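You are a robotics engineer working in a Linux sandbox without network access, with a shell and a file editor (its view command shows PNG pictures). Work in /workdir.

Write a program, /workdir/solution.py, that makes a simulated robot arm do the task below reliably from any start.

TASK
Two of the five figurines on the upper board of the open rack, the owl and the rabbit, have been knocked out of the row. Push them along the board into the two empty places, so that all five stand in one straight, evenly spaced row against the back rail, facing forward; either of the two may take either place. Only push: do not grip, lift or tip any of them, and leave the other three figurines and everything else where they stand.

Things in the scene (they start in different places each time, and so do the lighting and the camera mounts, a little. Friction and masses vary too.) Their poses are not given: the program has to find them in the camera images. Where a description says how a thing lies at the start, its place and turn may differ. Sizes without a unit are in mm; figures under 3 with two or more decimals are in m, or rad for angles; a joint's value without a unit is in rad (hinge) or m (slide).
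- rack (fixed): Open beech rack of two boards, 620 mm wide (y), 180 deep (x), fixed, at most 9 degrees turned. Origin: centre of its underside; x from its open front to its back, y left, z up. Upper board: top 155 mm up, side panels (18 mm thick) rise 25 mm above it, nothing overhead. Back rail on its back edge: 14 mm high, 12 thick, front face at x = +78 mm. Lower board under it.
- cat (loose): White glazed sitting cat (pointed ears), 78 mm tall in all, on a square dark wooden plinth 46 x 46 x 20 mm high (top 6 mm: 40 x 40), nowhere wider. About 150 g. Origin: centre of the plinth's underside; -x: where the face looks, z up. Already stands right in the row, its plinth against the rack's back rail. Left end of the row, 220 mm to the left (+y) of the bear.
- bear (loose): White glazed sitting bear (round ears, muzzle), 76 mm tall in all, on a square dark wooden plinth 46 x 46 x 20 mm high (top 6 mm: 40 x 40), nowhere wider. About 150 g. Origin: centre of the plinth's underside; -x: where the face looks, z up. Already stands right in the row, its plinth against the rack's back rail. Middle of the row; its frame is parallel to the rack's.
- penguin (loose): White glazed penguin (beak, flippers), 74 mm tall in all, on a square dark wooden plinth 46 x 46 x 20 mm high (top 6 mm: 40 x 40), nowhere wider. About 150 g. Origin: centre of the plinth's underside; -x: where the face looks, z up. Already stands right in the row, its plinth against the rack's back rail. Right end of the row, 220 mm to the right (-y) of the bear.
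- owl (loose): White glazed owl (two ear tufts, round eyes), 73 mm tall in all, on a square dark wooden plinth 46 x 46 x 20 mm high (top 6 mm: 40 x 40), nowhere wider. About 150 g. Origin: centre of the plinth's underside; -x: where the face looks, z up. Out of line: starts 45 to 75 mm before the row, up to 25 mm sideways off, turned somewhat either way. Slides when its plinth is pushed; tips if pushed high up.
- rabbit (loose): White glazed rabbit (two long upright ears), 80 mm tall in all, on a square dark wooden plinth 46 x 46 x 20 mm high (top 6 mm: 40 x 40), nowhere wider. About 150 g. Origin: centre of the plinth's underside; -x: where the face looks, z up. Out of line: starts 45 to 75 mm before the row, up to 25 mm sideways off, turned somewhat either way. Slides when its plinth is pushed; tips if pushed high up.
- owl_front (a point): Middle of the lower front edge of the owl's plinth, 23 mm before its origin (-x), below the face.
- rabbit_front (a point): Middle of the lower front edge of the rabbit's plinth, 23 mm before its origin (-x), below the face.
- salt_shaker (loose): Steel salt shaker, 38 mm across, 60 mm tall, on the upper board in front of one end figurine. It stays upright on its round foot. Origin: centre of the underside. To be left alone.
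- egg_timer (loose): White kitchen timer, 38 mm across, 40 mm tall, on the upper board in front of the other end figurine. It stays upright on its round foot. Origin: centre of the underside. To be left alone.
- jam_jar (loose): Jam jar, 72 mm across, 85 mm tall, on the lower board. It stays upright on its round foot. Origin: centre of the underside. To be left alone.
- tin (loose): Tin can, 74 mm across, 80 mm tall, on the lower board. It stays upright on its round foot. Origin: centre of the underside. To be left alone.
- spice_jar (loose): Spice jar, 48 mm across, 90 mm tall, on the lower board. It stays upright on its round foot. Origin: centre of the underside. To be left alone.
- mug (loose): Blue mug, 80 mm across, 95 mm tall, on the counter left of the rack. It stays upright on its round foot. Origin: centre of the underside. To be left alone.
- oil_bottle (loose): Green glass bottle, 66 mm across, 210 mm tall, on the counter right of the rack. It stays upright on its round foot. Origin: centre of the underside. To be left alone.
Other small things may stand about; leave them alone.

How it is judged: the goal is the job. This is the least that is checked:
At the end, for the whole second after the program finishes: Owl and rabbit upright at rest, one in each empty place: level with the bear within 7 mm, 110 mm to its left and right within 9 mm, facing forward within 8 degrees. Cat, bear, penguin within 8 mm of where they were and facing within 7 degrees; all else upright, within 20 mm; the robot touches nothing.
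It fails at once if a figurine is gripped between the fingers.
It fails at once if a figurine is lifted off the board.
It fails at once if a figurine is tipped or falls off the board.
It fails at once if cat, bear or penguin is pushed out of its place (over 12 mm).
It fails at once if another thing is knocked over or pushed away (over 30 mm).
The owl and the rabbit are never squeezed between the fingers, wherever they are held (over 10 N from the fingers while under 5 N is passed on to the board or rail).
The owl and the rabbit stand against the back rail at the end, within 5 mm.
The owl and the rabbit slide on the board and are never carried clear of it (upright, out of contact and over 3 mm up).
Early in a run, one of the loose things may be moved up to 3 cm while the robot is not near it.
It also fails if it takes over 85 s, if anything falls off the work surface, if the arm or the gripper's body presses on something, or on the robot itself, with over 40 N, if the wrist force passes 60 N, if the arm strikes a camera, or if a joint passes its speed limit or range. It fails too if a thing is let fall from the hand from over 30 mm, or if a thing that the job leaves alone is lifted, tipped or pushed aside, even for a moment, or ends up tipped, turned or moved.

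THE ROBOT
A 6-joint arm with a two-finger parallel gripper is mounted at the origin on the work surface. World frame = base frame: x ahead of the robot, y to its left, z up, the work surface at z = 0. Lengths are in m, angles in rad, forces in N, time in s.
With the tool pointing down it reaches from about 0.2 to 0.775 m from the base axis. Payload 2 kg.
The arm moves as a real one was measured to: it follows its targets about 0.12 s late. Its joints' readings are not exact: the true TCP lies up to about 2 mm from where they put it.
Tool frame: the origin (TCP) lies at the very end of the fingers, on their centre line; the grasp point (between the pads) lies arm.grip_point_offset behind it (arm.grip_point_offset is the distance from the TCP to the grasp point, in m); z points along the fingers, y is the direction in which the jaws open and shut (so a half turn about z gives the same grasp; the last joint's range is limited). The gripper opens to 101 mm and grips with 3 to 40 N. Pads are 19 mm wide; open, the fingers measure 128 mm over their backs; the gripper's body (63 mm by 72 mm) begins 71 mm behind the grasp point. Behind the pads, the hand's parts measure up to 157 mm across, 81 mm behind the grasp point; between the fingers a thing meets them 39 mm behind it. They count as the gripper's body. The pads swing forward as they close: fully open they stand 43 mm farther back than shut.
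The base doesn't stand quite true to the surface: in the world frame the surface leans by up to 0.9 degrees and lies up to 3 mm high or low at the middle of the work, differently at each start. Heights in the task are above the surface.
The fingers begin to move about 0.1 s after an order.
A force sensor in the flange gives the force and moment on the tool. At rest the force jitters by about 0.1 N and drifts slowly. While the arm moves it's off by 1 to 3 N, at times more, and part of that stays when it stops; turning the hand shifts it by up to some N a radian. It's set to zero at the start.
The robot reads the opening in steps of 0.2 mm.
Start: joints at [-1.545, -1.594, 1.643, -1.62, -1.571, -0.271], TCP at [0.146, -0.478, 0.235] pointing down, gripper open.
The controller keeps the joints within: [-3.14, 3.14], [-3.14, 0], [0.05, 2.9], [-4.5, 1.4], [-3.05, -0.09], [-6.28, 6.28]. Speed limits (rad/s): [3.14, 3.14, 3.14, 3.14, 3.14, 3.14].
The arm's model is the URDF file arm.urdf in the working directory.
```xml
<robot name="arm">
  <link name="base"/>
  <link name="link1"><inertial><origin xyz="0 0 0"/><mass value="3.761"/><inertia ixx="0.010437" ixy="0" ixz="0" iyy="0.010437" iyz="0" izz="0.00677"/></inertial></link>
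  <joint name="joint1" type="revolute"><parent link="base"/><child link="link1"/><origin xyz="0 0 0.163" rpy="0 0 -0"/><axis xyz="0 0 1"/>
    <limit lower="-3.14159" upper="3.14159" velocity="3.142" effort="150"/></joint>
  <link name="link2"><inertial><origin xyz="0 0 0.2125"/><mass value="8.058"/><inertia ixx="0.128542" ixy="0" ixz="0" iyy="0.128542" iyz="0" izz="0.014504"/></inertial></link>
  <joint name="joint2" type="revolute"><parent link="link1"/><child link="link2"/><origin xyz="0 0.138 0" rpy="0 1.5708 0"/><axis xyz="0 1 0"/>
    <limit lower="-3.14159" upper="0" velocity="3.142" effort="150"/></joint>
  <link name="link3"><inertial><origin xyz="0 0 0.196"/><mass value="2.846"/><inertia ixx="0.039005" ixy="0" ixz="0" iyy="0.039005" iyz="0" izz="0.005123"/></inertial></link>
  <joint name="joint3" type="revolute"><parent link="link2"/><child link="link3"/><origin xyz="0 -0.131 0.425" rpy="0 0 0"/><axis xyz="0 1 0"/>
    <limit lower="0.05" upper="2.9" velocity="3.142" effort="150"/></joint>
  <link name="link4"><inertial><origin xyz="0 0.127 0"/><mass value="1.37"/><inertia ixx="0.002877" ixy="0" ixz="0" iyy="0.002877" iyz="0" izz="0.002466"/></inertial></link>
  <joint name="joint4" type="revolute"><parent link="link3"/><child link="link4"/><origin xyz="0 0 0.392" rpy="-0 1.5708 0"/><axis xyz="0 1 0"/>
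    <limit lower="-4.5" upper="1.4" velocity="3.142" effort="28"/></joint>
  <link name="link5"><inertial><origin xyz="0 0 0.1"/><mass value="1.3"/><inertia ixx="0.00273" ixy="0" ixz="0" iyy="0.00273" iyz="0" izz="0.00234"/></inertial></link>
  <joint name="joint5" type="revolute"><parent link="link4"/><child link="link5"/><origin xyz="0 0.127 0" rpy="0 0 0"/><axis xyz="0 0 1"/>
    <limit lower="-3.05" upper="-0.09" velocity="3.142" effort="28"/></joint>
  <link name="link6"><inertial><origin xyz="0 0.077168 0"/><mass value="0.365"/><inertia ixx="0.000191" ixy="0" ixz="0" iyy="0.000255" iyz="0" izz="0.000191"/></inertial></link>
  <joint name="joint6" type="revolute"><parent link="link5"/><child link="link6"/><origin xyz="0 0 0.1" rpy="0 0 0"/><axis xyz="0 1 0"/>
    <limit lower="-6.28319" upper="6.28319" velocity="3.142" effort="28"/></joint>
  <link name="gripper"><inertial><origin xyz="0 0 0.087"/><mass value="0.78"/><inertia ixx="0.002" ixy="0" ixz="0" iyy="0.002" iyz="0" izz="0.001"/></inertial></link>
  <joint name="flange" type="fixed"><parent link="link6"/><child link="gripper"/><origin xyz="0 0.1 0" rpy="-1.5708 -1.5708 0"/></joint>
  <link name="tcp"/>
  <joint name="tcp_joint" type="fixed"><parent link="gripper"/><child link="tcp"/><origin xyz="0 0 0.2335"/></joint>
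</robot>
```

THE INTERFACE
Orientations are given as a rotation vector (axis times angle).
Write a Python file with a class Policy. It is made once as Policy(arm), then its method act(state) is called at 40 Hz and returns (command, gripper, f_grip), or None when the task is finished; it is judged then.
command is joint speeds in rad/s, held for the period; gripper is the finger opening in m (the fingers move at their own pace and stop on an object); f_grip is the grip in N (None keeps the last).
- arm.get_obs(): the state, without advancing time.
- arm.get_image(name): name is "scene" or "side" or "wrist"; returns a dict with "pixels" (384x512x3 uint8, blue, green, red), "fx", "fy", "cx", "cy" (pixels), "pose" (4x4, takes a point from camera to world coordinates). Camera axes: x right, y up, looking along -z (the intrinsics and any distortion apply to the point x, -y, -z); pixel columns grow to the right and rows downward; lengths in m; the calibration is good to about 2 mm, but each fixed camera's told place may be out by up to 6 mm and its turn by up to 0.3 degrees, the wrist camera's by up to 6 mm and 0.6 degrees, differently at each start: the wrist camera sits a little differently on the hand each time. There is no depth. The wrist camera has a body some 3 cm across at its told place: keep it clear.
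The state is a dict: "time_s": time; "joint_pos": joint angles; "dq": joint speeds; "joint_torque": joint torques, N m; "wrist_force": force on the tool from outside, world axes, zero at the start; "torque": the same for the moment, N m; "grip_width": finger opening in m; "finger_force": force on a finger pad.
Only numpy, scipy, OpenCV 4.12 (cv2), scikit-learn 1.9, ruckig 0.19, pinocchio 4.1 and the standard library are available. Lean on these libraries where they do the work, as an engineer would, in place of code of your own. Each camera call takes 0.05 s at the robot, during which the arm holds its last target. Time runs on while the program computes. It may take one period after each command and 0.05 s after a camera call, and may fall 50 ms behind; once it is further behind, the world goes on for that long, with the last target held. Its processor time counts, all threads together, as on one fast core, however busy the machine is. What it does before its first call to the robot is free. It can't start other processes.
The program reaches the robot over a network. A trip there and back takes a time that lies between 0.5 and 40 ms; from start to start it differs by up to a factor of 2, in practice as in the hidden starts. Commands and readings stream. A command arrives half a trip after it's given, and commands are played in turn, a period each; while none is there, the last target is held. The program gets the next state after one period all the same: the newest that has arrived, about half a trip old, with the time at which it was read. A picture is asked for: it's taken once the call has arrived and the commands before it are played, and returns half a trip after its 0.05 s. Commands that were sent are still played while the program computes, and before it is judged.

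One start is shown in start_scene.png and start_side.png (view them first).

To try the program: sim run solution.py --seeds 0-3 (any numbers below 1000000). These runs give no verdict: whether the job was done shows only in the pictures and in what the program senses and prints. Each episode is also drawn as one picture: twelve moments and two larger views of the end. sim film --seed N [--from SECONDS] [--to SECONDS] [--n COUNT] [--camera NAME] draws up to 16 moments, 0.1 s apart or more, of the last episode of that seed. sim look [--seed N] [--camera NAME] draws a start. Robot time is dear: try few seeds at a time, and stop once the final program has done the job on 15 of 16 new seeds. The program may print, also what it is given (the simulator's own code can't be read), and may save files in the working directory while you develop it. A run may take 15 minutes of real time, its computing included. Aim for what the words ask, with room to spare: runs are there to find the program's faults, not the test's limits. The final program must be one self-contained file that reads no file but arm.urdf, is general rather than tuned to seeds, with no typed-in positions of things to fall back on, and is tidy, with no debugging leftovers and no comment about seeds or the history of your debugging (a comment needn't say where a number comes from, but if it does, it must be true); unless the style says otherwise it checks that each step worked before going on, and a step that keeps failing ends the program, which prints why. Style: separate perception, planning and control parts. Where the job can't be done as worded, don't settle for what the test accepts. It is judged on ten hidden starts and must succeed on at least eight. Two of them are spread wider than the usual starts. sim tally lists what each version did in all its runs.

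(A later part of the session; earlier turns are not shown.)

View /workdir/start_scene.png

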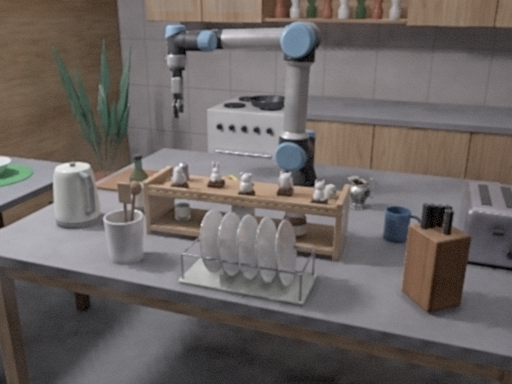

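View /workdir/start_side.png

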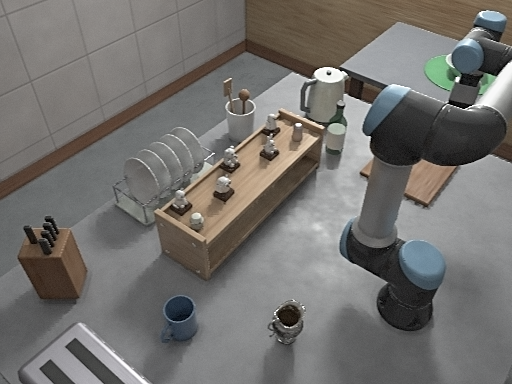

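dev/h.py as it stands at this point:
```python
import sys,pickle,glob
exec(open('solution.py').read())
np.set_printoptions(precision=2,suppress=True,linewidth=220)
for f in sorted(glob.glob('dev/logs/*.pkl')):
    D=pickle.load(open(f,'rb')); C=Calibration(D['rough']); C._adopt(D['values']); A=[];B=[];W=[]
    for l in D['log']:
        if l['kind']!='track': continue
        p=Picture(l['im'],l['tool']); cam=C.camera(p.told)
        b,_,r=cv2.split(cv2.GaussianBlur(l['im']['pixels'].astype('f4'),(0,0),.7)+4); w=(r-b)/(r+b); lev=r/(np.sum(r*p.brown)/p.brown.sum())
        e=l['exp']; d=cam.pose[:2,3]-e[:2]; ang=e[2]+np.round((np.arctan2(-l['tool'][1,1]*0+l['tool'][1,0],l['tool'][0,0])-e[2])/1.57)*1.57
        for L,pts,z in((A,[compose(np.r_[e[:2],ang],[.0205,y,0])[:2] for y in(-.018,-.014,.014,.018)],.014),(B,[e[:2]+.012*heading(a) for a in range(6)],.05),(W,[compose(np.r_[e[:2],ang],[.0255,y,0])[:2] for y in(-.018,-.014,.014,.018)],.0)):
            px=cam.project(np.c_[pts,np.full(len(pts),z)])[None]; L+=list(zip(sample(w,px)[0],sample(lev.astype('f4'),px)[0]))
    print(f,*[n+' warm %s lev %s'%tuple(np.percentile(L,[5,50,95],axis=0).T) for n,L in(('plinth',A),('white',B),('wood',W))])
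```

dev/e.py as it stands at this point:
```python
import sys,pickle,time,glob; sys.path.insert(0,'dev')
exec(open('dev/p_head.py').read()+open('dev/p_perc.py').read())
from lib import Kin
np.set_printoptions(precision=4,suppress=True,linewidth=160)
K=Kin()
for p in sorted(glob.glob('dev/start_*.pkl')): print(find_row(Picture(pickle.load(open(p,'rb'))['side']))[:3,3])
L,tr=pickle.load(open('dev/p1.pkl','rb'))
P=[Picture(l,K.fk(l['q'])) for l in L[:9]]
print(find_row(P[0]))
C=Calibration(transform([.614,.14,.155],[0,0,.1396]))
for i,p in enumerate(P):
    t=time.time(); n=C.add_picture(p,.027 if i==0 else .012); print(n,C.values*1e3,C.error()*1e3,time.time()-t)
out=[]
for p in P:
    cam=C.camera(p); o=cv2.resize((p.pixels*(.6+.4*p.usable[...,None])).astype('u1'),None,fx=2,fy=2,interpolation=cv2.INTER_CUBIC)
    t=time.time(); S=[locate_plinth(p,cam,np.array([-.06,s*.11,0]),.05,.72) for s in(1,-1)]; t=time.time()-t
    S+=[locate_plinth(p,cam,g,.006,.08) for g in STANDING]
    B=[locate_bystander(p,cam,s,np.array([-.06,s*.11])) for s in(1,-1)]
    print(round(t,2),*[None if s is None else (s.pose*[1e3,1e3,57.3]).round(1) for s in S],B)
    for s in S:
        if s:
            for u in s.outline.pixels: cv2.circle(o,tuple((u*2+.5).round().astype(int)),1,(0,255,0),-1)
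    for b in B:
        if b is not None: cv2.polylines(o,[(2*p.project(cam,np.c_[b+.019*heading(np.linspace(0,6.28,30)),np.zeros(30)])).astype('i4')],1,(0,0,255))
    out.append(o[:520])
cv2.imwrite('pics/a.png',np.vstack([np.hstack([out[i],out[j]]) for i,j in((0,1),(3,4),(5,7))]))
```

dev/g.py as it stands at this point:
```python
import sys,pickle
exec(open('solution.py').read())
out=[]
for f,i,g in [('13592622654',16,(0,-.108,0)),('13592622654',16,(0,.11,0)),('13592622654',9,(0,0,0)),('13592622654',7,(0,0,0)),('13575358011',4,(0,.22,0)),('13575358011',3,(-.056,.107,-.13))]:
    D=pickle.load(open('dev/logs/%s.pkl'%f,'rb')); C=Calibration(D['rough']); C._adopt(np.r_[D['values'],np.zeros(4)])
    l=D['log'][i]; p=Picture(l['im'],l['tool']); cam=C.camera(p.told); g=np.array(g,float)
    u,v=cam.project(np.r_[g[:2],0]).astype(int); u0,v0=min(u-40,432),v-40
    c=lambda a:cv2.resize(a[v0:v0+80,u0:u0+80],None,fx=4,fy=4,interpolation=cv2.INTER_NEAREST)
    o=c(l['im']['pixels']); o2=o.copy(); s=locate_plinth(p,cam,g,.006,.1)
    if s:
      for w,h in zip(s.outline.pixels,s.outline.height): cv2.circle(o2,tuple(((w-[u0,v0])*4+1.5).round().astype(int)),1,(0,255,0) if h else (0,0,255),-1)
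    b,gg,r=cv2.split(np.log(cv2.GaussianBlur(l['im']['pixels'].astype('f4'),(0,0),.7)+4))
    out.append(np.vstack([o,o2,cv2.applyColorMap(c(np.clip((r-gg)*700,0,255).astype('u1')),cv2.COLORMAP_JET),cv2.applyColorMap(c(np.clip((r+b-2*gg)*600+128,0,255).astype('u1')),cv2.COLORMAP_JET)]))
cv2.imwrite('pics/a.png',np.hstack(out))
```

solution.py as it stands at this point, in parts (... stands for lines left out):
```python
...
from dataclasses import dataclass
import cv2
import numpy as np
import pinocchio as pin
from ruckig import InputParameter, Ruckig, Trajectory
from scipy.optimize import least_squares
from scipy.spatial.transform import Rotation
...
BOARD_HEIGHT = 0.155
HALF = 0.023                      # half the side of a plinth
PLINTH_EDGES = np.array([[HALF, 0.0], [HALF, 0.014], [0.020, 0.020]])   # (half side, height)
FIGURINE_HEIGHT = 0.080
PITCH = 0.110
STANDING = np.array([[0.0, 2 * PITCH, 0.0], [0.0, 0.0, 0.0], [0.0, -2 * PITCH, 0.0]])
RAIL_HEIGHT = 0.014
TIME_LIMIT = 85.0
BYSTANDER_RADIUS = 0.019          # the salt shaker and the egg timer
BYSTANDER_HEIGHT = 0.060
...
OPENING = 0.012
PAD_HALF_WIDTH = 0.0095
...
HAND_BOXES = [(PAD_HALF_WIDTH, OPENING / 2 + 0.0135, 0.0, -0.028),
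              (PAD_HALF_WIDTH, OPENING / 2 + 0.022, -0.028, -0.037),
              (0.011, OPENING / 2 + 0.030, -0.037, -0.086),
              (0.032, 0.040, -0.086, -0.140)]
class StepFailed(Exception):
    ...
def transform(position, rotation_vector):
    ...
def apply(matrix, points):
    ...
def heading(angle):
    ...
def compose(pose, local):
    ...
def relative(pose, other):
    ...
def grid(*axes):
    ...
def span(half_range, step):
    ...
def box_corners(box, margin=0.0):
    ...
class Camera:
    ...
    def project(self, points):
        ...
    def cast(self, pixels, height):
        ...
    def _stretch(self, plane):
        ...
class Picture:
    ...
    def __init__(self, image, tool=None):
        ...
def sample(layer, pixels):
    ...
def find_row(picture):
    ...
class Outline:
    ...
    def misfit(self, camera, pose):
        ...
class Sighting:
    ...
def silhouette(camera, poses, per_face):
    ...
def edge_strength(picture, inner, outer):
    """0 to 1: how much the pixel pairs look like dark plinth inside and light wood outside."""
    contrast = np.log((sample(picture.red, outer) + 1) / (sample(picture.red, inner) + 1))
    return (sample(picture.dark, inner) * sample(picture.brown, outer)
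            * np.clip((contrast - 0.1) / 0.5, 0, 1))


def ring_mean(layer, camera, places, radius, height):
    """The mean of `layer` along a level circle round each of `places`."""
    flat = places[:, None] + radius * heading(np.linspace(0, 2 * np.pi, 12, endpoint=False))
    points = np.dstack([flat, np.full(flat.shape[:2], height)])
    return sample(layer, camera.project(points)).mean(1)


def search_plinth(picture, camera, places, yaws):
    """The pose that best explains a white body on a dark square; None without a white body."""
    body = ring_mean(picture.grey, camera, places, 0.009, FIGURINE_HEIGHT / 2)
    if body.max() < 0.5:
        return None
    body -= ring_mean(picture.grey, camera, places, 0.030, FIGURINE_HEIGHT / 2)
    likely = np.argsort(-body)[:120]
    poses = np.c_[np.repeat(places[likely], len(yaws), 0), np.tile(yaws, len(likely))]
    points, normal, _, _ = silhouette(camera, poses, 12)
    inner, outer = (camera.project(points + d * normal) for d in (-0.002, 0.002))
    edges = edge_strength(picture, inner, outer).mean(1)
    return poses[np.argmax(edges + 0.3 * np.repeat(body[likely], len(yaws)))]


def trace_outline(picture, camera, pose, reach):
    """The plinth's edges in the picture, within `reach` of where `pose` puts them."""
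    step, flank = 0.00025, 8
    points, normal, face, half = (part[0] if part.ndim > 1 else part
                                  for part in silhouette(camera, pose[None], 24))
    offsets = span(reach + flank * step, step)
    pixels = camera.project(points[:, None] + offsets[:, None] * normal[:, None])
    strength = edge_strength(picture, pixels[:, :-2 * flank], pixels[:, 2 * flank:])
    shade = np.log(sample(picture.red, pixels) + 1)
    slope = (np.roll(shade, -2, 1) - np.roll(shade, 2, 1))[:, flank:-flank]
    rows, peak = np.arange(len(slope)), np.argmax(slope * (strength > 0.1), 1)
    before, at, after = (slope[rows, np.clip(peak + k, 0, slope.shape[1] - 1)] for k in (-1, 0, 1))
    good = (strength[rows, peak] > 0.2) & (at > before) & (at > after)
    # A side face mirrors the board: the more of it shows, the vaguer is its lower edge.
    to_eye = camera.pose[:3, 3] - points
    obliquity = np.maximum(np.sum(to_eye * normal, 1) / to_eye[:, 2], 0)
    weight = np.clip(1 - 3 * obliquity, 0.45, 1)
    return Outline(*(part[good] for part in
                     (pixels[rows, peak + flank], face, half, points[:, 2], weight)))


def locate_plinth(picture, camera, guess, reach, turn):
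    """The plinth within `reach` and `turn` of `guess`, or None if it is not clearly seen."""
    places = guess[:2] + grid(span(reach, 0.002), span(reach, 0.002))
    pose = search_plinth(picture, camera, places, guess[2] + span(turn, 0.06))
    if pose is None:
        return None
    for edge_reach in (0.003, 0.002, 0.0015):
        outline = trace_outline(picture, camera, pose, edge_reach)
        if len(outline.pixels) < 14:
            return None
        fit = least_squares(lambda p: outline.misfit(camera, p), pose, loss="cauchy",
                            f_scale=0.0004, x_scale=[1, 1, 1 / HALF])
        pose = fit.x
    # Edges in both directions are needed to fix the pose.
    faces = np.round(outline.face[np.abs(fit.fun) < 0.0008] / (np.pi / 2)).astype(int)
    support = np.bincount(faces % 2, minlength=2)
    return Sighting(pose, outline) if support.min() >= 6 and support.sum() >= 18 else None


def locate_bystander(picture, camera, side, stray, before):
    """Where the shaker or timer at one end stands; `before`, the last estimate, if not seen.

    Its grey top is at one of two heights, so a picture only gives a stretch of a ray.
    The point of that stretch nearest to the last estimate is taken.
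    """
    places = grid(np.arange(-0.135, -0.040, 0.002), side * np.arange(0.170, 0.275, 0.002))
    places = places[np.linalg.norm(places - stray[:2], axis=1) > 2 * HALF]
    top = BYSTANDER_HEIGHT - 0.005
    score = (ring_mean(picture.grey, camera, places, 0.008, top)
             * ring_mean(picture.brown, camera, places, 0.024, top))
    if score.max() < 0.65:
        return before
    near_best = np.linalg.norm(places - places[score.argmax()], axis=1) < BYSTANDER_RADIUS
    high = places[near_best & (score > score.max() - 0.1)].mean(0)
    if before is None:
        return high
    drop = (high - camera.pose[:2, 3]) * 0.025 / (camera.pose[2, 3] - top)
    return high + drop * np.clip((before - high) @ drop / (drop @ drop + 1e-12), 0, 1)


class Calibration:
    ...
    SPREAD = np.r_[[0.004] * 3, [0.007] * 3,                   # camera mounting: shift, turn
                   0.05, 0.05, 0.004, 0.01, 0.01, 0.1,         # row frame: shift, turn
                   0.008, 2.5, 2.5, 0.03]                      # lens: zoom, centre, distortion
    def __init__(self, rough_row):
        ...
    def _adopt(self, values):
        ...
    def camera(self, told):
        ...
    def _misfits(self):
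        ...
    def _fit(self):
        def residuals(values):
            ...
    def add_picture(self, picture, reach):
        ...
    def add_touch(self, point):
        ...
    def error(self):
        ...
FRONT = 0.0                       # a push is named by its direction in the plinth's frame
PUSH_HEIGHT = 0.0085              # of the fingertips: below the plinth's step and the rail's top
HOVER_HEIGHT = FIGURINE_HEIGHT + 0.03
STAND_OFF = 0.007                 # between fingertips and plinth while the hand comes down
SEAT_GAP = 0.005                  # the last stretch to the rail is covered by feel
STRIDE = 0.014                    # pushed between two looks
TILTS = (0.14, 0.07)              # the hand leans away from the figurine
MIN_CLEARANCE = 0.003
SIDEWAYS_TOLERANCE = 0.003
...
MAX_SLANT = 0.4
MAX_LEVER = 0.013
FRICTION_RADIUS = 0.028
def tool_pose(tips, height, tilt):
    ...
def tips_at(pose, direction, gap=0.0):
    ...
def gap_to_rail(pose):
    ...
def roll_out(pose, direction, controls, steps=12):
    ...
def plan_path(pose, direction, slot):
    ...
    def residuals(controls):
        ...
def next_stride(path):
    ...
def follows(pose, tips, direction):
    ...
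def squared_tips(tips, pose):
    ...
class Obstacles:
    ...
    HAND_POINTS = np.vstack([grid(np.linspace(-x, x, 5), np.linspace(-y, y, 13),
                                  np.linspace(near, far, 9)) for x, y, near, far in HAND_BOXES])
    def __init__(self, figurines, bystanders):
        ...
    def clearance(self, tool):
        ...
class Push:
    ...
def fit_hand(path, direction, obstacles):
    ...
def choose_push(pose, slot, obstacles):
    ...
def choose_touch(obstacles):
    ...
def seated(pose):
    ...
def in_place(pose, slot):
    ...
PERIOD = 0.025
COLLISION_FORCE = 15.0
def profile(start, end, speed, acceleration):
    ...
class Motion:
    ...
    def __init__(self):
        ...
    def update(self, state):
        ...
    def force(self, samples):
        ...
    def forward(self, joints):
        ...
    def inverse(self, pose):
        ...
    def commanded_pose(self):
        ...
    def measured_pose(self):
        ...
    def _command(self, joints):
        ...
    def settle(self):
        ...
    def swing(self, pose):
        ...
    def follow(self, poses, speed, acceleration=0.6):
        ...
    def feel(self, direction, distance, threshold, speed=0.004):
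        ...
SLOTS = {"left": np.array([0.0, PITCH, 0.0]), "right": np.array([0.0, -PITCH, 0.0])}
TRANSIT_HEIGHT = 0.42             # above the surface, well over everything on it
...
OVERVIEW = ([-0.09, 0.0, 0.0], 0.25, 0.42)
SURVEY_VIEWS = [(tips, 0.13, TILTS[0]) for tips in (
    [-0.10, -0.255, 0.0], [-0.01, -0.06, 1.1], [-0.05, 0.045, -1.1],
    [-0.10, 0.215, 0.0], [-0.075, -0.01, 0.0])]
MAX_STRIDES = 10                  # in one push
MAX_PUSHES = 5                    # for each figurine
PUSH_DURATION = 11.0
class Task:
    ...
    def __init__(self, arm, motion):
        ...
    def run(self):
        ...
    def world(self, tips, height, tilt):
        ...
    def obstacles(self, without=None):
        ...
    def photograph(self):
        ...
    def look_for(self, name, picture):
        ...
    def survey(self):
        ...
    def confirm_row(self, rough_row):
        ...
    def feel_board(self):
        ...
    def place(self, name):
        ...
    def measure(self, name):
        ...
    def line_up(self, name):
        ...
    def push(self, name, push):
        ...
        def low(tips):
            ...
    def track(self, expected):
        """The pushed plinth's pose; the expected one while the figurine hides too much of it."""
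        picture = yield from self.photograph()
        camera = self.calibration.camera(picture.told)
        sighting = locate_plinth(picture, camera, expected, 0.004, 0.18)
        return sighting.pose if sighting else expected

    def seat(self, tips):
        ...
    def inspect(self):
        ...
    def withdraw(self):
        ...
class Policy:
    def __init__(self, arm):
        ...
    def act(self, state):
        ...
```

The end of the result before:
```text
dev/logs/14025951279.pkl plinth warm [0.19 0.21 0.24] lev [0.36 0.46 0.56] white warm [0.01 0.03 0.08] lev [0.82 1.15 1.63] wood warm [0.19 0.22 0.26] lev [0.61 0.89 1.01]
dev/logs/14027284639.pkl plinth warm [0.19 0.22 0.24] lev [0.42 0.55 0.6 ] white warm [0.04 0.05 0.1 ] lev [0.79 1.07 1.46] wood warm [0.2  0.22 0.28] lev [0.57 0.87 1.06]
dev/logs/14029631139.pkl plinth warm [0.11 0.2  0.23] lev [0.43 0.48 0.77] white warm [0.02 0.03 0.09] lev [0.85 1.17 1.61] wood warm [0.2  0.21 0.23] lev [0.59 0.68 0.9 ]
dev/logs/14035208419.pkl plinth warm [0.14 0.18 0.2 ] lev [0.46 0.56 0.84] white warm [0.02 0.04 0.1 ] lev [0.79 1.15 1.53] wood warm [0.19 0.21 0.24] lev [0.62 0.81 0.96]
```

```bash
cd /workdir; cat > dev/bench.py <<'E'
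import sys,pickle,glob
exec(open('solution.py').read())
np.set_printoptions(precision=1,suppress=True,linewidth=220)
E=[];H=[];S=[];nt=nh=0;k=np.array([1e3,1e3,57.3])
for f in sorted(glob.glob('dev/logs/*.pkl')):
    D=pickle.load(open(f,'rb')); C=Calibration(D['rough']); L=D['log']; P=[Picture(l['im'],l['tool']) for l in L]
    ns=[C.add_picture(P[i],.036 if i==0 else .014) for i in range(6)]; C.add_touch(D['touch'][0]); print(f,ns,round(C.error()*1e3,2),C.values[:12]*1e3)
    for i,(l,p) in enumerate(zip(L,P)):
        cam=C.camera(p.told)
        if l['kind']=='track':
            s=locate_plinth(p,cam,l['exp'],.004,.18); nt+=1
            if s: E.append((s.pose-l['exp'])*k)
            if s is None or np.abs(E[-1]).max()>2.2: print('  track',i,s and E[-1])
        elif 5<i<len(L)-1:
            g=l['found'][0]; nh+=1
            if g is None: continue
            s=locate_plinth(p,cam,np.array([-.055,np.sign(g[1])*.11,0]),.064,.75)
            if s: H.append((s.pose-g)*k)
            if s is None or np.abs(H[-1]).max()>2: print('  hover',i,s and H[-1],g*k)
        else:
            for g in STANDING:
                s=locate_plinth(p,cam,g,.014,.3)
                if s: S.append((s.pose-g)*k)
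for n,A,t in(('track',E,nt),('hover',H,nh),('standing',S,0)): print(n,len(A),t,np.std(A,0).round(2).tolist(),np.abs(A).max(0))
E
python dev/bench.py
python - <<'E'
def rep(s,a,b):
    assert a in s,a
    return s.replace(a,b)
p=open('dev/p_perc.py').read()
p=rep(p,'''    points, normal, _, _ = silhouette(camera, poses, 12)
    inner, outer = (camera.project(points + d * normal) for d in (-0.002, 0.002))
    edges = edge_strength(picture, inner, outer).mean(1)
    return poses[np.argmax(edges + 0.3 * np.repeat(body[likely], len(yaws)))]
''','''    score = outline_score(picture, camera, poses, 0.002) + 0.3 * np.repeat(body[likely], len(yaws))
    # The plinth's own edges are sharper than those of the shadow round it.
    poses = poses[score.argmax()] + grid(span(0.004, 0.001), span(0.004, 0.001), span(0.12, 0.03))
    return poses[outline_score(picture, camera, poses, 0.0009).argmax()]
''')
p=rep(p,"def ring_mean(",'''def outline_score(picture, camera, poses, flank):
    """The mean edge strength round plinths at `poses`, sampled `flank` inside and outside."""
    points, normal, _, _ = silhouette(camera, poses, 12)
    inner, outer = (camera.project(points + offset * normal) for offset in (-flank, flank))
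    return edge_strength(picture, inner, outer).mean(1)


def ring_mean(''')
p=rep(p,"(0.003, 0.002, 0.0015)","(0.002, 0.0015)")
p=rep(p,"step, flank = 0.00025, 8","step, flank = 0.00025, 6")
p=rep(p,"strength[rows, peak] > 0.2","strength[rows, peak] > 0.15")
p=rep(p,"0.025 / (camera","0.035 / (camera")
p=rep(p,'''    if score.max() < 0.65:
        return before
    near_best = np.linalg.norm(places - places[score.argmax()], axis=1) < BYSTANDER_RADIUS
''','''    best = places[[score.argmax()]]
    if score.max() < 0.65 or ring_mean(picture.usable, camera, best, 0.028, top)[0] < 0.95:
        return before
    near_best = np.linalg.norm(places - best, axis=1) < BYSTANDER_RADIUS
''')
open('dev/p_perc.py','w').write(p)
E
cat dev/p_head.py dev/p_perc.py dev/p_rest.py > solution.py; python dev/bench.py
```

```text
dev/logs/14025951279.pkl [3, 1, 1, 2, 1, 2] 0.29 [ -0.    4.8   1.5   0.6   1.1   8.1   5.2 -11.8   0.2  10.7  -7.5   7.8]
  track 13 None
  track 14 None
dev/logs/14027284639.pkl [3, 1, 1, 2, 1, 2] 0.33 [ 0.7  0.3 -1.9  2.3 -0.3  2.2  4.1 -6.4 -1.8 11.2 -7.8 -9.3]
  track 8 [ 1.8 -1.6  5.8]
dev/logs/14029631139.pkl [3, 1, 1, 2, 1, 2] 0.42 [ -1.6  -3.5   1.2   0.6  -2.7   3.8  13.  -16.6  -0.7   5.1  -4.8   4.1]
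dev/logs/14035208419.pkl [3, 1, 1, 2, 1, 2] 0.22 [ 0.8 -2.1  2.4  2.5  1.8 -1.4 14.8 -6.4  2.4  1.1  4.8  6.5]
  track 14 [ 4.5  1.5 -0.1]
track 21 23 [1.07, 0.52, 1.3] [4.5 1.6 5.8]
hover 24 24 [0.0, 0.0, 0.0] [0. 0. 0.]
standing 52 0 [0.38, 0.59, 0.63] [1.1 1.8 2.5]
dev/logs/14025951279.pkl [3, 1, 1, 2, 1, 2] 0.3 [  0.1   4.9   2.8   1.8   1.6   6.5   5.3 -11.7   0.1   9.3  -6.9   7.8]
  track 14 None
dev/logs/14027284639.pkl [3, 1, 1, 2, 1, 2] 0.35 [ 1.   0.2 -1.5  2.7 -0.5  2.2  4.2 -6.3 -1.7 10.3 -8.  -9.6]
  track 8 [ 1.9 -1.9  6. ]
dev/logs/14029631139.pkl [3, 1, 1, 2, 1, 2] 0.41 [ -1.4  -3.3   1.5   0.   -2.7   3.9  13.1 -16.7  -0.7   6.1  -5.2   4.2]
dev/logs/14035208419.pkl [3, 1, 1, 2, 1, 2] 0.25 [ 1.1 -2.3  3.   3.1  2.2 -1.5 14.9 -6.1  2.4  0.4  4.9  6.4]
  track 7 [-1.   4.3  0.8]
track 22 23 [0.56, 1.05, 1.31] [1.9 4.3 6. ]
hover 24 24 [0.11, 0.11, 0.17] [0.3 0.3 0.4]
standing 52 0 [0.42, 1.5, 0.73] [ 1.2 10.   2.4]
```

```bash
cd /workdir; cat > dev/g.py <<'E'
import sys,pickle
exec(open('solution.py').read())
out=[]
for f,i in [('14025951279',14),('14027284639',8),('14035208419',7),('14035208419',14)]:
    D=pickle.load(open('dev/logs/%s.pkl'%f,'rb')); C=Calibration(D['rough']); C._adopt(D['values'])
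    l=D['log'][i]; p=Picture(l['im'],l['tool']); cam=C.camera(p.told); g=l['exp']
    u,v=cam.project(np.r_[g[:2],0]).astype(int); u0,v0=min(u-60,432),v-65
    c=lambda a:cv2.resize(a[v0:v0+120,u0:u0+120],None,fx=4,fy=4,interpolation=cv2.INTER_NEAREST)
    o=c(l['im']['pixels']); o2=o.copy(); s=locate_plinth(p,cam,g,.004,.18); ol=s.outline if s else trace_outline(p,cam,g,.002)
    for w,h in zip(ol.pixels,ol.height): cv2.circle(o2,tuple(((w-[u0,v0])*4+1.5).round().astype(int)),1,(0,255,0) if h else (0,0,255),-1)
    out.append(np.vstack([o,o2,cv2.applyColorMap(c((p.dark*255).astype('u1')),cv2.COLORMAP_JET)]))
cv2.imwrite('pics/a.png',np.hstack(out))
E
python dev/g.py
```

View /workdir/pics/a.png

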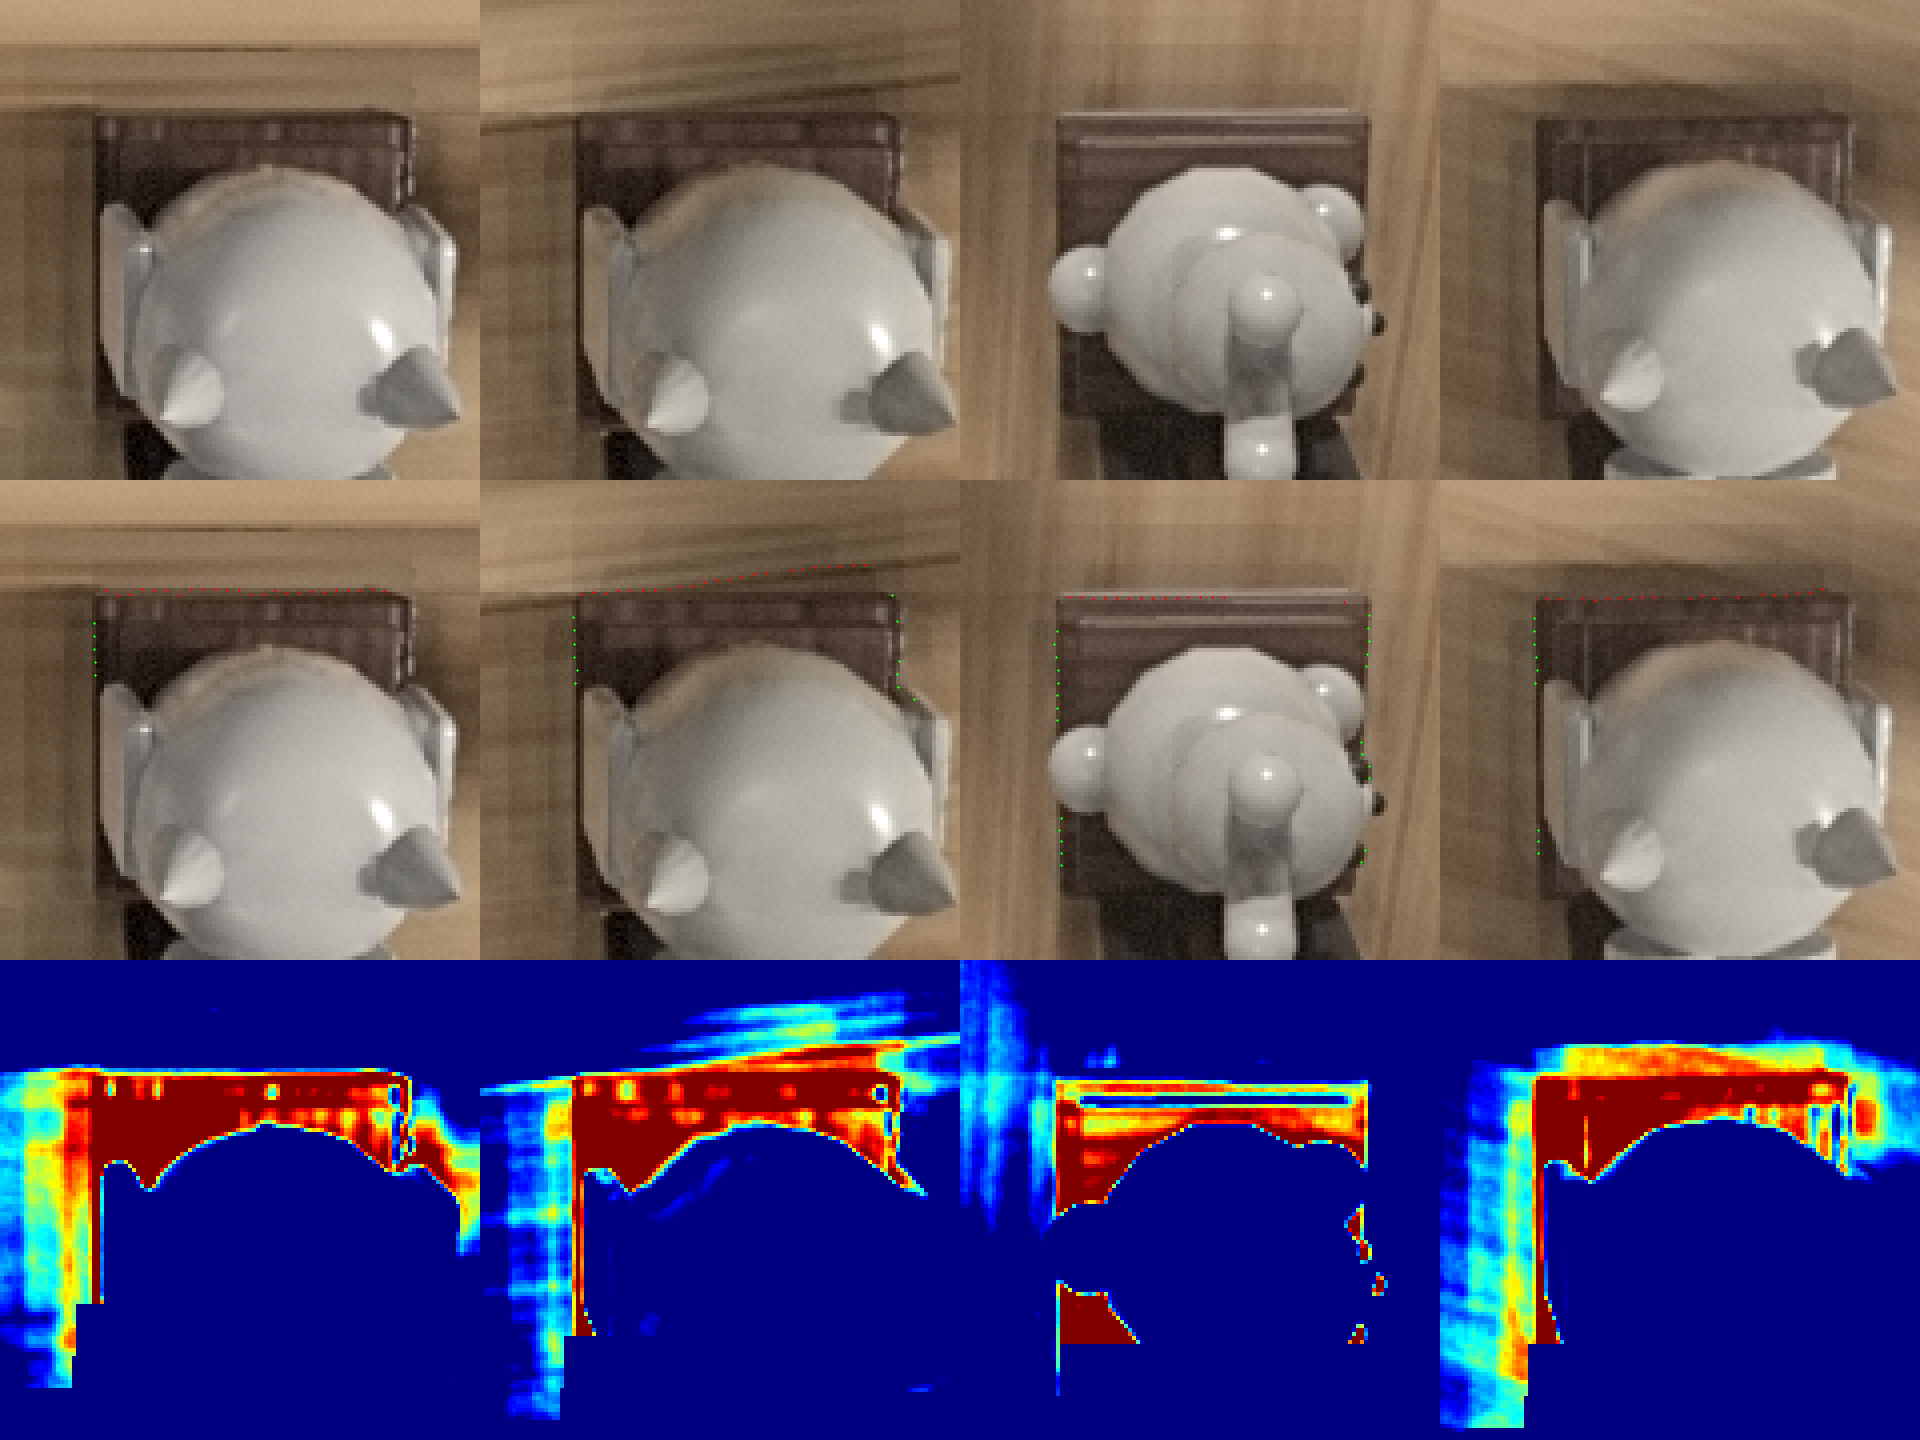

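```bash
cd /workdir; python - <<'E'
def rep(s,a,b):
    assert a in s,a
    return s.replace(a,b)
p=open('dev/p_perc.py').read()
p=rep(p,"""    poses = poses[score.argmax()] + grid(span(0.004, 0.001), span(0.004, 0.001), span(0.12, 0.03))
    return poses[outline_score(picture, camera, poses, 0.0009).argmax()]
""","""    poses = poses[score.argmax()] + grid(span(0.003, 0.001), span(0.003, 0.001), span(0.09, 0.03))
    return poses[np.argmax(sum(outline_score(picture, camera, poses, flank)
                               for flank in (0.001, 0.002)))]
""")
a=p.index("def locate_plinth"); b=p.index("    for edge_reach in"); c=p.index("def locate_bystander")
p=p[:a]+'''def fit_plinth(picture, camera, pose):
    """The plinth within a few millimetres of `pose`, or None if it is not clearly seen."""
'''+p[b:c]+'''def locate_plinth(picture, camera, guess, reach, turn):
    """The plinth within `reach` and `turn` of `guess`, or None if it is not clearly seen."""
    places = guess[:2] + grid(span(reach, 0.002), span(reach, 0.002))
    pose = search_plinth(picture, camera, places, guess[2] + span(turn, 0.06))
    return None if pose is None else fit_plinth(picture, camera, pose)


'''+p[c:]
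open('dev/p_perc.py','w').write(p)
r=open('dev/p_rest.py').read()
r=rep(r,"        sighting = locate_plinth(picture, camera, expected, 0.004, 0.18)\n","        sighting = (fit_plinth(picture, camera, expected)\n                    or locate_plinth(picture, camera, expected, 0.006, 0.18))\n")
open('dev/p_rest.py','w').write(r)
E
sed -i "s/s=locate_plinth(p,cam,l\['exp'\],.004,.18)/s=fit_plinth(p,cam,l['exp']) or locate_plinth(p,cam,l['exp'],.006,.18)/" dev/bench.py
cat dev/p_head.py dev/p_perc.py dev/p_rest.py > solution.py; python dev/bench.py; cat solution.py dev/p_dbg.py > dev/dbg.py; sim run dev/dbg.py --seeds 6-11 | grep -v -E "^ +[0-9]\.[0-9] look|drawn"
```

```text
dev/logs/14025951279.pkl [3, 1, 1, 2, 1, 2] 0.3 [  0.4   4.4   2.3   1.1   1.6   8.    5.3 -11.5   0.1  10.8  -6.7   7.8]
  track 14 None
dev/logs/14027284639.pkl [3, 1, 1, 2, 1, 2] 0.35 [ 1.   0.2 -1.6  2.4 -0.5  2.1  4.1 -6.3 -1.7 10.3 -8.  -9.6]
dev/logs/14029631139.pkl [3, 1, 1, 2, 1, 2] 0.4 [ -1.3  -3.4   1.5  -0.   -2.4   3.6  13.  -16.7  -0.7   6.4  -5.    4. ]
dev/logs/14035208419.pkl [3, 1, 1, 2, 1, 2] 0.27 [ 1.5 -2.4  3.1  3.   2.  -1.6 14.9 -6.1  2.4  1.5  4.9  6.6]
track 22 23 [0.37, 0.3, 0.61] [0.9 0.9 2.1]
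hover 24 24 [0.12, 0.11, 0.23] [0.3 0.4 0.7]
standing 52 0 [0.39, 0.64, 0.72] [1.3 1.8 2.6]
seed 6: ran (37.08 s, 0.95 s of it while the program computed)
  peaks (forces smoothed over 0.04 s; joint_speed as a share of its limit): {'wrist_N': 6.08, 'joint_speed': 0.41}
  printed:
     10.4 look left [-47.  125.7   6.9] [-86.6 237.1]
     11.7 look left [-46.8 127.1   6.3] [-86.6 237.1]
     11.7 look right [-71.  -93.3 -22.9] [ -88.  -216.7]
     16.2 cal [ -0.8   0.5  -2.7   3.8   0.2   0.1   8.1  -8.7   2.6   5.1  -1.6 -10.3   2.7   0.5   0.1   7.9] dz -0.2 err 0.29 n 10
     17.4 look left [-47.3 126.5   6.4] [-86.  237.6]
     17.6 PUSH left 0.0 0.14 clear 51.8
     19.8    track [-32.9 122.1   2.8] [-0.2 -0.5  0.8]
     20.7    track [-18.9 116.4   0.5] [0.1 0.  0.1]
     23.2    seat [-24.  110.7   0. ] [-3.6 -0.3  1.7]
     24.8 look left [  0.1 112.   -0.1] [-85.8 237.8]
     26.5 look right [-70.6 -92.9 -23. ] [ -83.1 -219.7]
     26.7 PUSH right 0.0 0.14 clear 63.7
     29.0    track [-55.  -99.7 -16.9] [-0.3 -0.   0.3]
     30.2    track [ -38.9 -104.8  -10.9] [ 0.1 -0.   0.2]
     31.2    track [ -24.8 -107.8   -6.2] [ 0.1 -0.  -0.6]
     32.3    track [ -10.  -109.7   -1.7] [ 9.7 -0.1  1.4]
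     33.9 look right [  -0.1 -109.2   -0.1] [ -83.1 -219.7]
    FINAL [  0.2 220.7  -0.4] [0.1 0.6 0.4] [  -0.1 -220.9    0.7] [  0.2 111.5  -0.1] [  -6.8 -109.4   -0.1]
    Stopped: the figurine at y = -0.11 m does not look right.
    dev/logs/14194126850.pkl
seed 7: ran (39.31 s, 1.0 s of it while the program computed)
  peaks (forces smoothed over 0.04 s; joint_speed as a share of its limit): {'wrist_N': 7.7, 'joint_speed': 0.41}
  printed:
     10.5 look left [-62.1 110.   24.2] [-78.1 234.3]
     12.0 look left [-62.4 110.1  26.2] [-78.1 234.3]
     12.0 look right [ -51.6 -104.5  -13.7] [ -78.9 -236.8]
     16.7 cal [  2.4   1.3  -1.3   3.5   0.8  -3.1  11.5 -11.3   1.6  10.2  -2.   -3.9   7.7   0.9  -0.2   2.9] dz -1.2 err 0.27 n 10
     17.9 look left [-62.3 110.4  25.8] [-78.5 234.2]
     18.1 PUSH left 0.0 0.14 clear 54.0
     20.6    track [-48.6 114.8  13.3] [1.2 0.4 0.3]
     21.8    track [-33.2 115.8   4.4] [-0.2 -0.   0. ]
     22.7    track [-19.2 113.6  -0.1] [-0.1  0.4 -0.4]
     25.4    seat [-23.3 110.1   0. ] [-3.4  0.2  2.8]
     26.9 look left [  0.5 110.2  -0. ] [-78.3 234.4]
     28.7 look right [ -51.8 -104.2  -14.4] [ -80.2 -236.2]
     29.0 PUSH right 0.0 0.14 clear 52.5
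     31.3    track [ -36.4 -107.7   -8.5] [ 0.9 -0.3  0.1]
     32.3    track [ -20.3 -109.7   -3.6] [ 0. -0. -0.]
     35.0    seat [ -23.4 -110.     0. ] [-2.8  0.2  1. ]
     36.5 look right [   0.5 -110.3    0.2] [ -80.2 -236.2]
    All five figurines stand in the row.
    FINAL [ -0.2 220.7   0.3] [ 0.2 -0.4 -0.3] [  -0.5 -220.6    0.1] [  0.8 110.7  -0.2] [  -0.3 -110.6   -0.3]
    dev/logs/14193448194.pkl
seed 8: ran (45.31 s, 1.04 s of it while the program computed)
  peaks (forces smoothed over 0.04 s; joint_speed as a share of its limit): {'wrist_N': 8.17, 'joint_speed': 0.7}
  printed:
     10.2 look left [-70.  125.2  21.4] [-81.8 236.5]
     11.5 look left [-69.7 126.1  20.8] [-81.8 236.5]
     11.5 look right [ -57.8 -106.   -12.8] [ -80.6 -243.4]
     15.9 cal [ 2.7  1.2  0.4  1.7  1.5  7.9 12.5 -3.2  0.3 -2.6 -3.4 -2.2  6.8  1.2  0.3 -0. ] dz -0.2 err 0.26 n 10
     17.5 look left [-70.1 126.7  21. ] [-81.8 236.5]
     17.8 PUSH left -1.6 0.14 clear 23.1
     21.9 look left [-65.8 110.5   3.3] [-81.8 236.5]
     23.5 look left [-65.9 108.8   3.6] [-82.7 236.1]
     23.8 PUSH left 0.0 0.14 clear 65.8
     26.0    track [-50.7 109.6   2.2] [0.3 0.5 0.3]
     27.0    track [-35.3 110.4   1.1] [-0.  -0.  -0.1]
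     28.0    track [-20.1 110.3   0.3] [-0.  -0.1  0. ]
     30.6    seat [-23. 110.   0.] [-3.8  0.1  2.2]
     32.1 look left [ -0.  110.2   0.2] [-82.6 236.2]
     33.9 look right [ -58.  -105.3  -11.6] [ -82.1 -242.9]
     34.2 PUSH right 0.0 0.14 clear 60.5
     36.5    track [ -40.5 -108.4   -6.6] [0.4 0.5 0.3]
     37.5    track [ -25.5 -109.3   -3.3] [ 0.  -0.1 -0.2]
     38.5    track [ -10.1 -110.    -0.8] [0.  0.2 0. ]
     40.9    seat [ -22.7 -110.     0. ] [-2.9 -0.   1.5]
     42.4 look right [   0.1 -109.8    0.5] [ -82.1 -242.9]
    All five figurines stand in the row.
    FINAL [ -0.8 220.1  -0.2] [ 0.7 -0.6  0.4] [   0.7 -221.2    0.3] [  0.8 111.   -1.9] [   0.2 -110.1    0.8]
    dev/logs/14203339225.pkl
seed 9: ran (38.84 s, 0.81 s of it while the program computed)
  peaks (forces smoothed over 0.04 s; joint_speed as a share of its limit): {'wrist_N': 6.48, 'joint_speed': 0.41}
  printed:
     10.2 look left [-50.7 134.2 -11.6] [-70.6 244. ]
     11.5 look left [-50.8 133.4 -10.7] [-70.6 244. ]
     11.5 look right [ -54.9 -121.2  -10.2] [ -73.6 -239.6]
     16.1 cal [ -0.9  -0.5   0.5  -1.7   2.9   2.8  17.3 -32.3  -0.6  -0.3  -4.7  -3.6   4.7   1.1  -0.5   9.5] dz -0.6 err 0.33 n 10
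     17.4 look left [-50.8 134.6 -10.9] [-70.7 243.9]
     17.7 PUSH left 0.0 0.14 clear 40.8
     20.0    track [-35.7 126.7 -14.3] [-0.4 -0.3  0.4]
     21.0    track [-23.5 119.2 -11.4] [ 0.   0.  -0.1]
     22.2    track [ -9.8 112.1  -3.7] [-0.3 -0.  -0.3]
     24.3    seat [-22.8 110.1   0. ] [-3.2 -0.3  1.9]
     25.8 look left [  0.1 110.4  -0.3] [-70.6 244. ]
     27.7 look right [ -54.8 -120.3   -9.7] [ -76.3 -238.5]
     27.9 PUSH right 0.0 0.14 clear 59.0
     30.3    track [ -38.1 -119.4    0. ] [-0.6 -0.5  0.6]
     31.2    track [ -24.6 -116.4    3.6] [-0.1 -0.  -0.3]
     32.3    track [ -10.  -111.7    1.7] [-0.   0.1 -0.1]
     34.4    seat [ -22.9 -110.1    0. ] [-3.5  0.5  1.4]
     36.0 look right [  -0.5 -109.8   -0. ] [ -76.3 -238.5]
    All five figurines stand in the row.
    FINAL [  0.1 221.1  -0.3] [ 0.4  0.5 -0.5] [   1.1 -220.4    0.8] [  1.8 113.3  -0.4] [   1.1 -110.3   -0.2]
    dev/logs/14196651609.pkl
seed 10: ran (44.17 s, 0.84 s of it while the program computed)
  peaks (forces smoothed over 0.04 s; joint_speed as a share of its limit): {'wrist_N': 7.29, 'joint_speed': 0.69}
  printed:
     10.4 look left [-52.6 126.3 -14.6] [-83.6 242.7]
     11.7 look left [-54.  131.6 -14.1] [-83.6 242.7]
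     11.7 look right [ -54.1 -129.4  -17.8] [ -80.8 -239.2]
     15.8 cal [  4.4   1.9   4.4   2.1  -0.6   0.6  10.  -14.9   1.6  11.1   1.8   1.3   2.    0.1  -0.2  11.6] dz 1.1 err 0.23 n 10
     17.2 look left [-53.4 126.  -13.9] [-83.9 242.5]
     17.6 PUSH left 0.0 0.14 clear 42.9
     19.9    track [-37.6 120.  -12. ] [-0.8  0.1  0.5]
     20.9    track [-24.7 115.4  -8.2] [ 0. -0.  0.]
     22.0    track [-10.  111.2  -2.4] [ 0.4 -0.   0.1]
     24.2    seat [-23.1 110.1   0. ] [-2.9  0.4  1.4]
     25.8 look left [  0.3 111.    0.2] [-83.6 242.8]
     28.0 look right [ -53.4 -128.4  -19. ] [ -80.8 -239.2]
     28.3 PUSH right 1.6 0.14 clear 18.3
     32.3 look right [ -49.6 -110.2   -1.4] [ -80.8 -239.2]
     33.9 look right [ -50.  -109.9   -2.2] [ -83.7 -237.9]
     34.2 PUSH right 0.0 0.14 clear 59.2
     36.4    track [ -35.  -110.2   -1.1] [-0.3 -0.2  0.1]
     37.4    track [ -20.1 -110.3   -0.3] [0.  0.  0.3]
     39.8    seat [ -23.4 -110.     0. ] [-2.6  0.7  1.5]
     41.4 look right [  -0.2 -109.8   -0.1] [ -83.7 -237.9]
    All five figurines stand in the row.
    FINAL [  0.3 220.4   0.2] [ 0.8  0.3 -0.1] [   0.2 -220.7   -0.8] [  0.8 110.4   0.4] [   1.1 -110.1    1. ]
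    dev/logs/14239787966.pkl
seed 11: ran (45.7 s, 1.04 s of it while the program computed)
  peaks (forces smoothed over 0.04 s; joint_speed as a share of its limit): {'wrist_N': 6.64, 'joint_speed': 0.7}
  printed:
     10.5 look left [-67.6  91.2   7.3] [-77.7 239. ]
     11.8 look left [-69.1  95.9   9.5] [-77.7 239. ]
     11.8 look right [-59.2 -97.1  24.4] [ -86.8 -235.9]
     16.4 cal [  0.4   4.4   4.9   2.5   6.7   4.1   5.   -6.9  -2.    0.3  -7.4 -10.5   6.5   1.7  -1.3   3.1] dz -0.8 err 0.30 n 10
     17.6 look left [-67.8  91.8   9.3] [-78.8 238.7]
     18.0 PUSH left 0.0 0.14 clear 70.6
     20.2    track [-52.2  96.2  10.9] [-0.7 -0.2  0.4]
     21.2    track [-37.1 101.1  10.1] [ 0.  -0.   0.1]
     22.4    track [-21.2 106.    6.4] [ 0.2 -0.2  0.2]
     25.0    seat [-23. 110.   0.] [-3.7  0.1  2.2]
     26.5 look left [ -0.3 110.6   0.1] [-79.3 238.1]
     28.2 look right [-60.6 -93.4  24.6] [ -86.8 -235.9]
     28.6 PUSH right -1.6 0.14 clear 24.6
     32.8 look right [ -54.9 -109.4    5.5] [ -86.8 -235.9]
     34.5 look right [ -54.8 -111.     4.1] [ -86.8 -235.9]
     34.8 PUSH right 0.0 0.14 clear 59.3
     37.0    track [ -38.2 -110.1    2.2] [-0.8 -0.4  0.8]
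     38.0    track [ -24.9 -110.1    1.5] [-0.1 -0.  -0.1]
     39.0    track [ -10.  -110.     0.3] [ 0.7 -0.   0.3]
     41.3    seat [ -23. -110.    0.] [-3.1  0.2  1.9]
     42.9 look right [  -0.2 -109.4   -0. ] [ -86.8 -235.9]
    All five figurines stand in the row.
    FINAL [ -0.1 220.9   0. ] [-0.8  0.3  0. ] [  -0.8 -221.1    0.4] [  0.7 113.1  -1.6] [  -0.2 -110.    -1.7]
    dev/logs/14237909083.pkl
6 run
```

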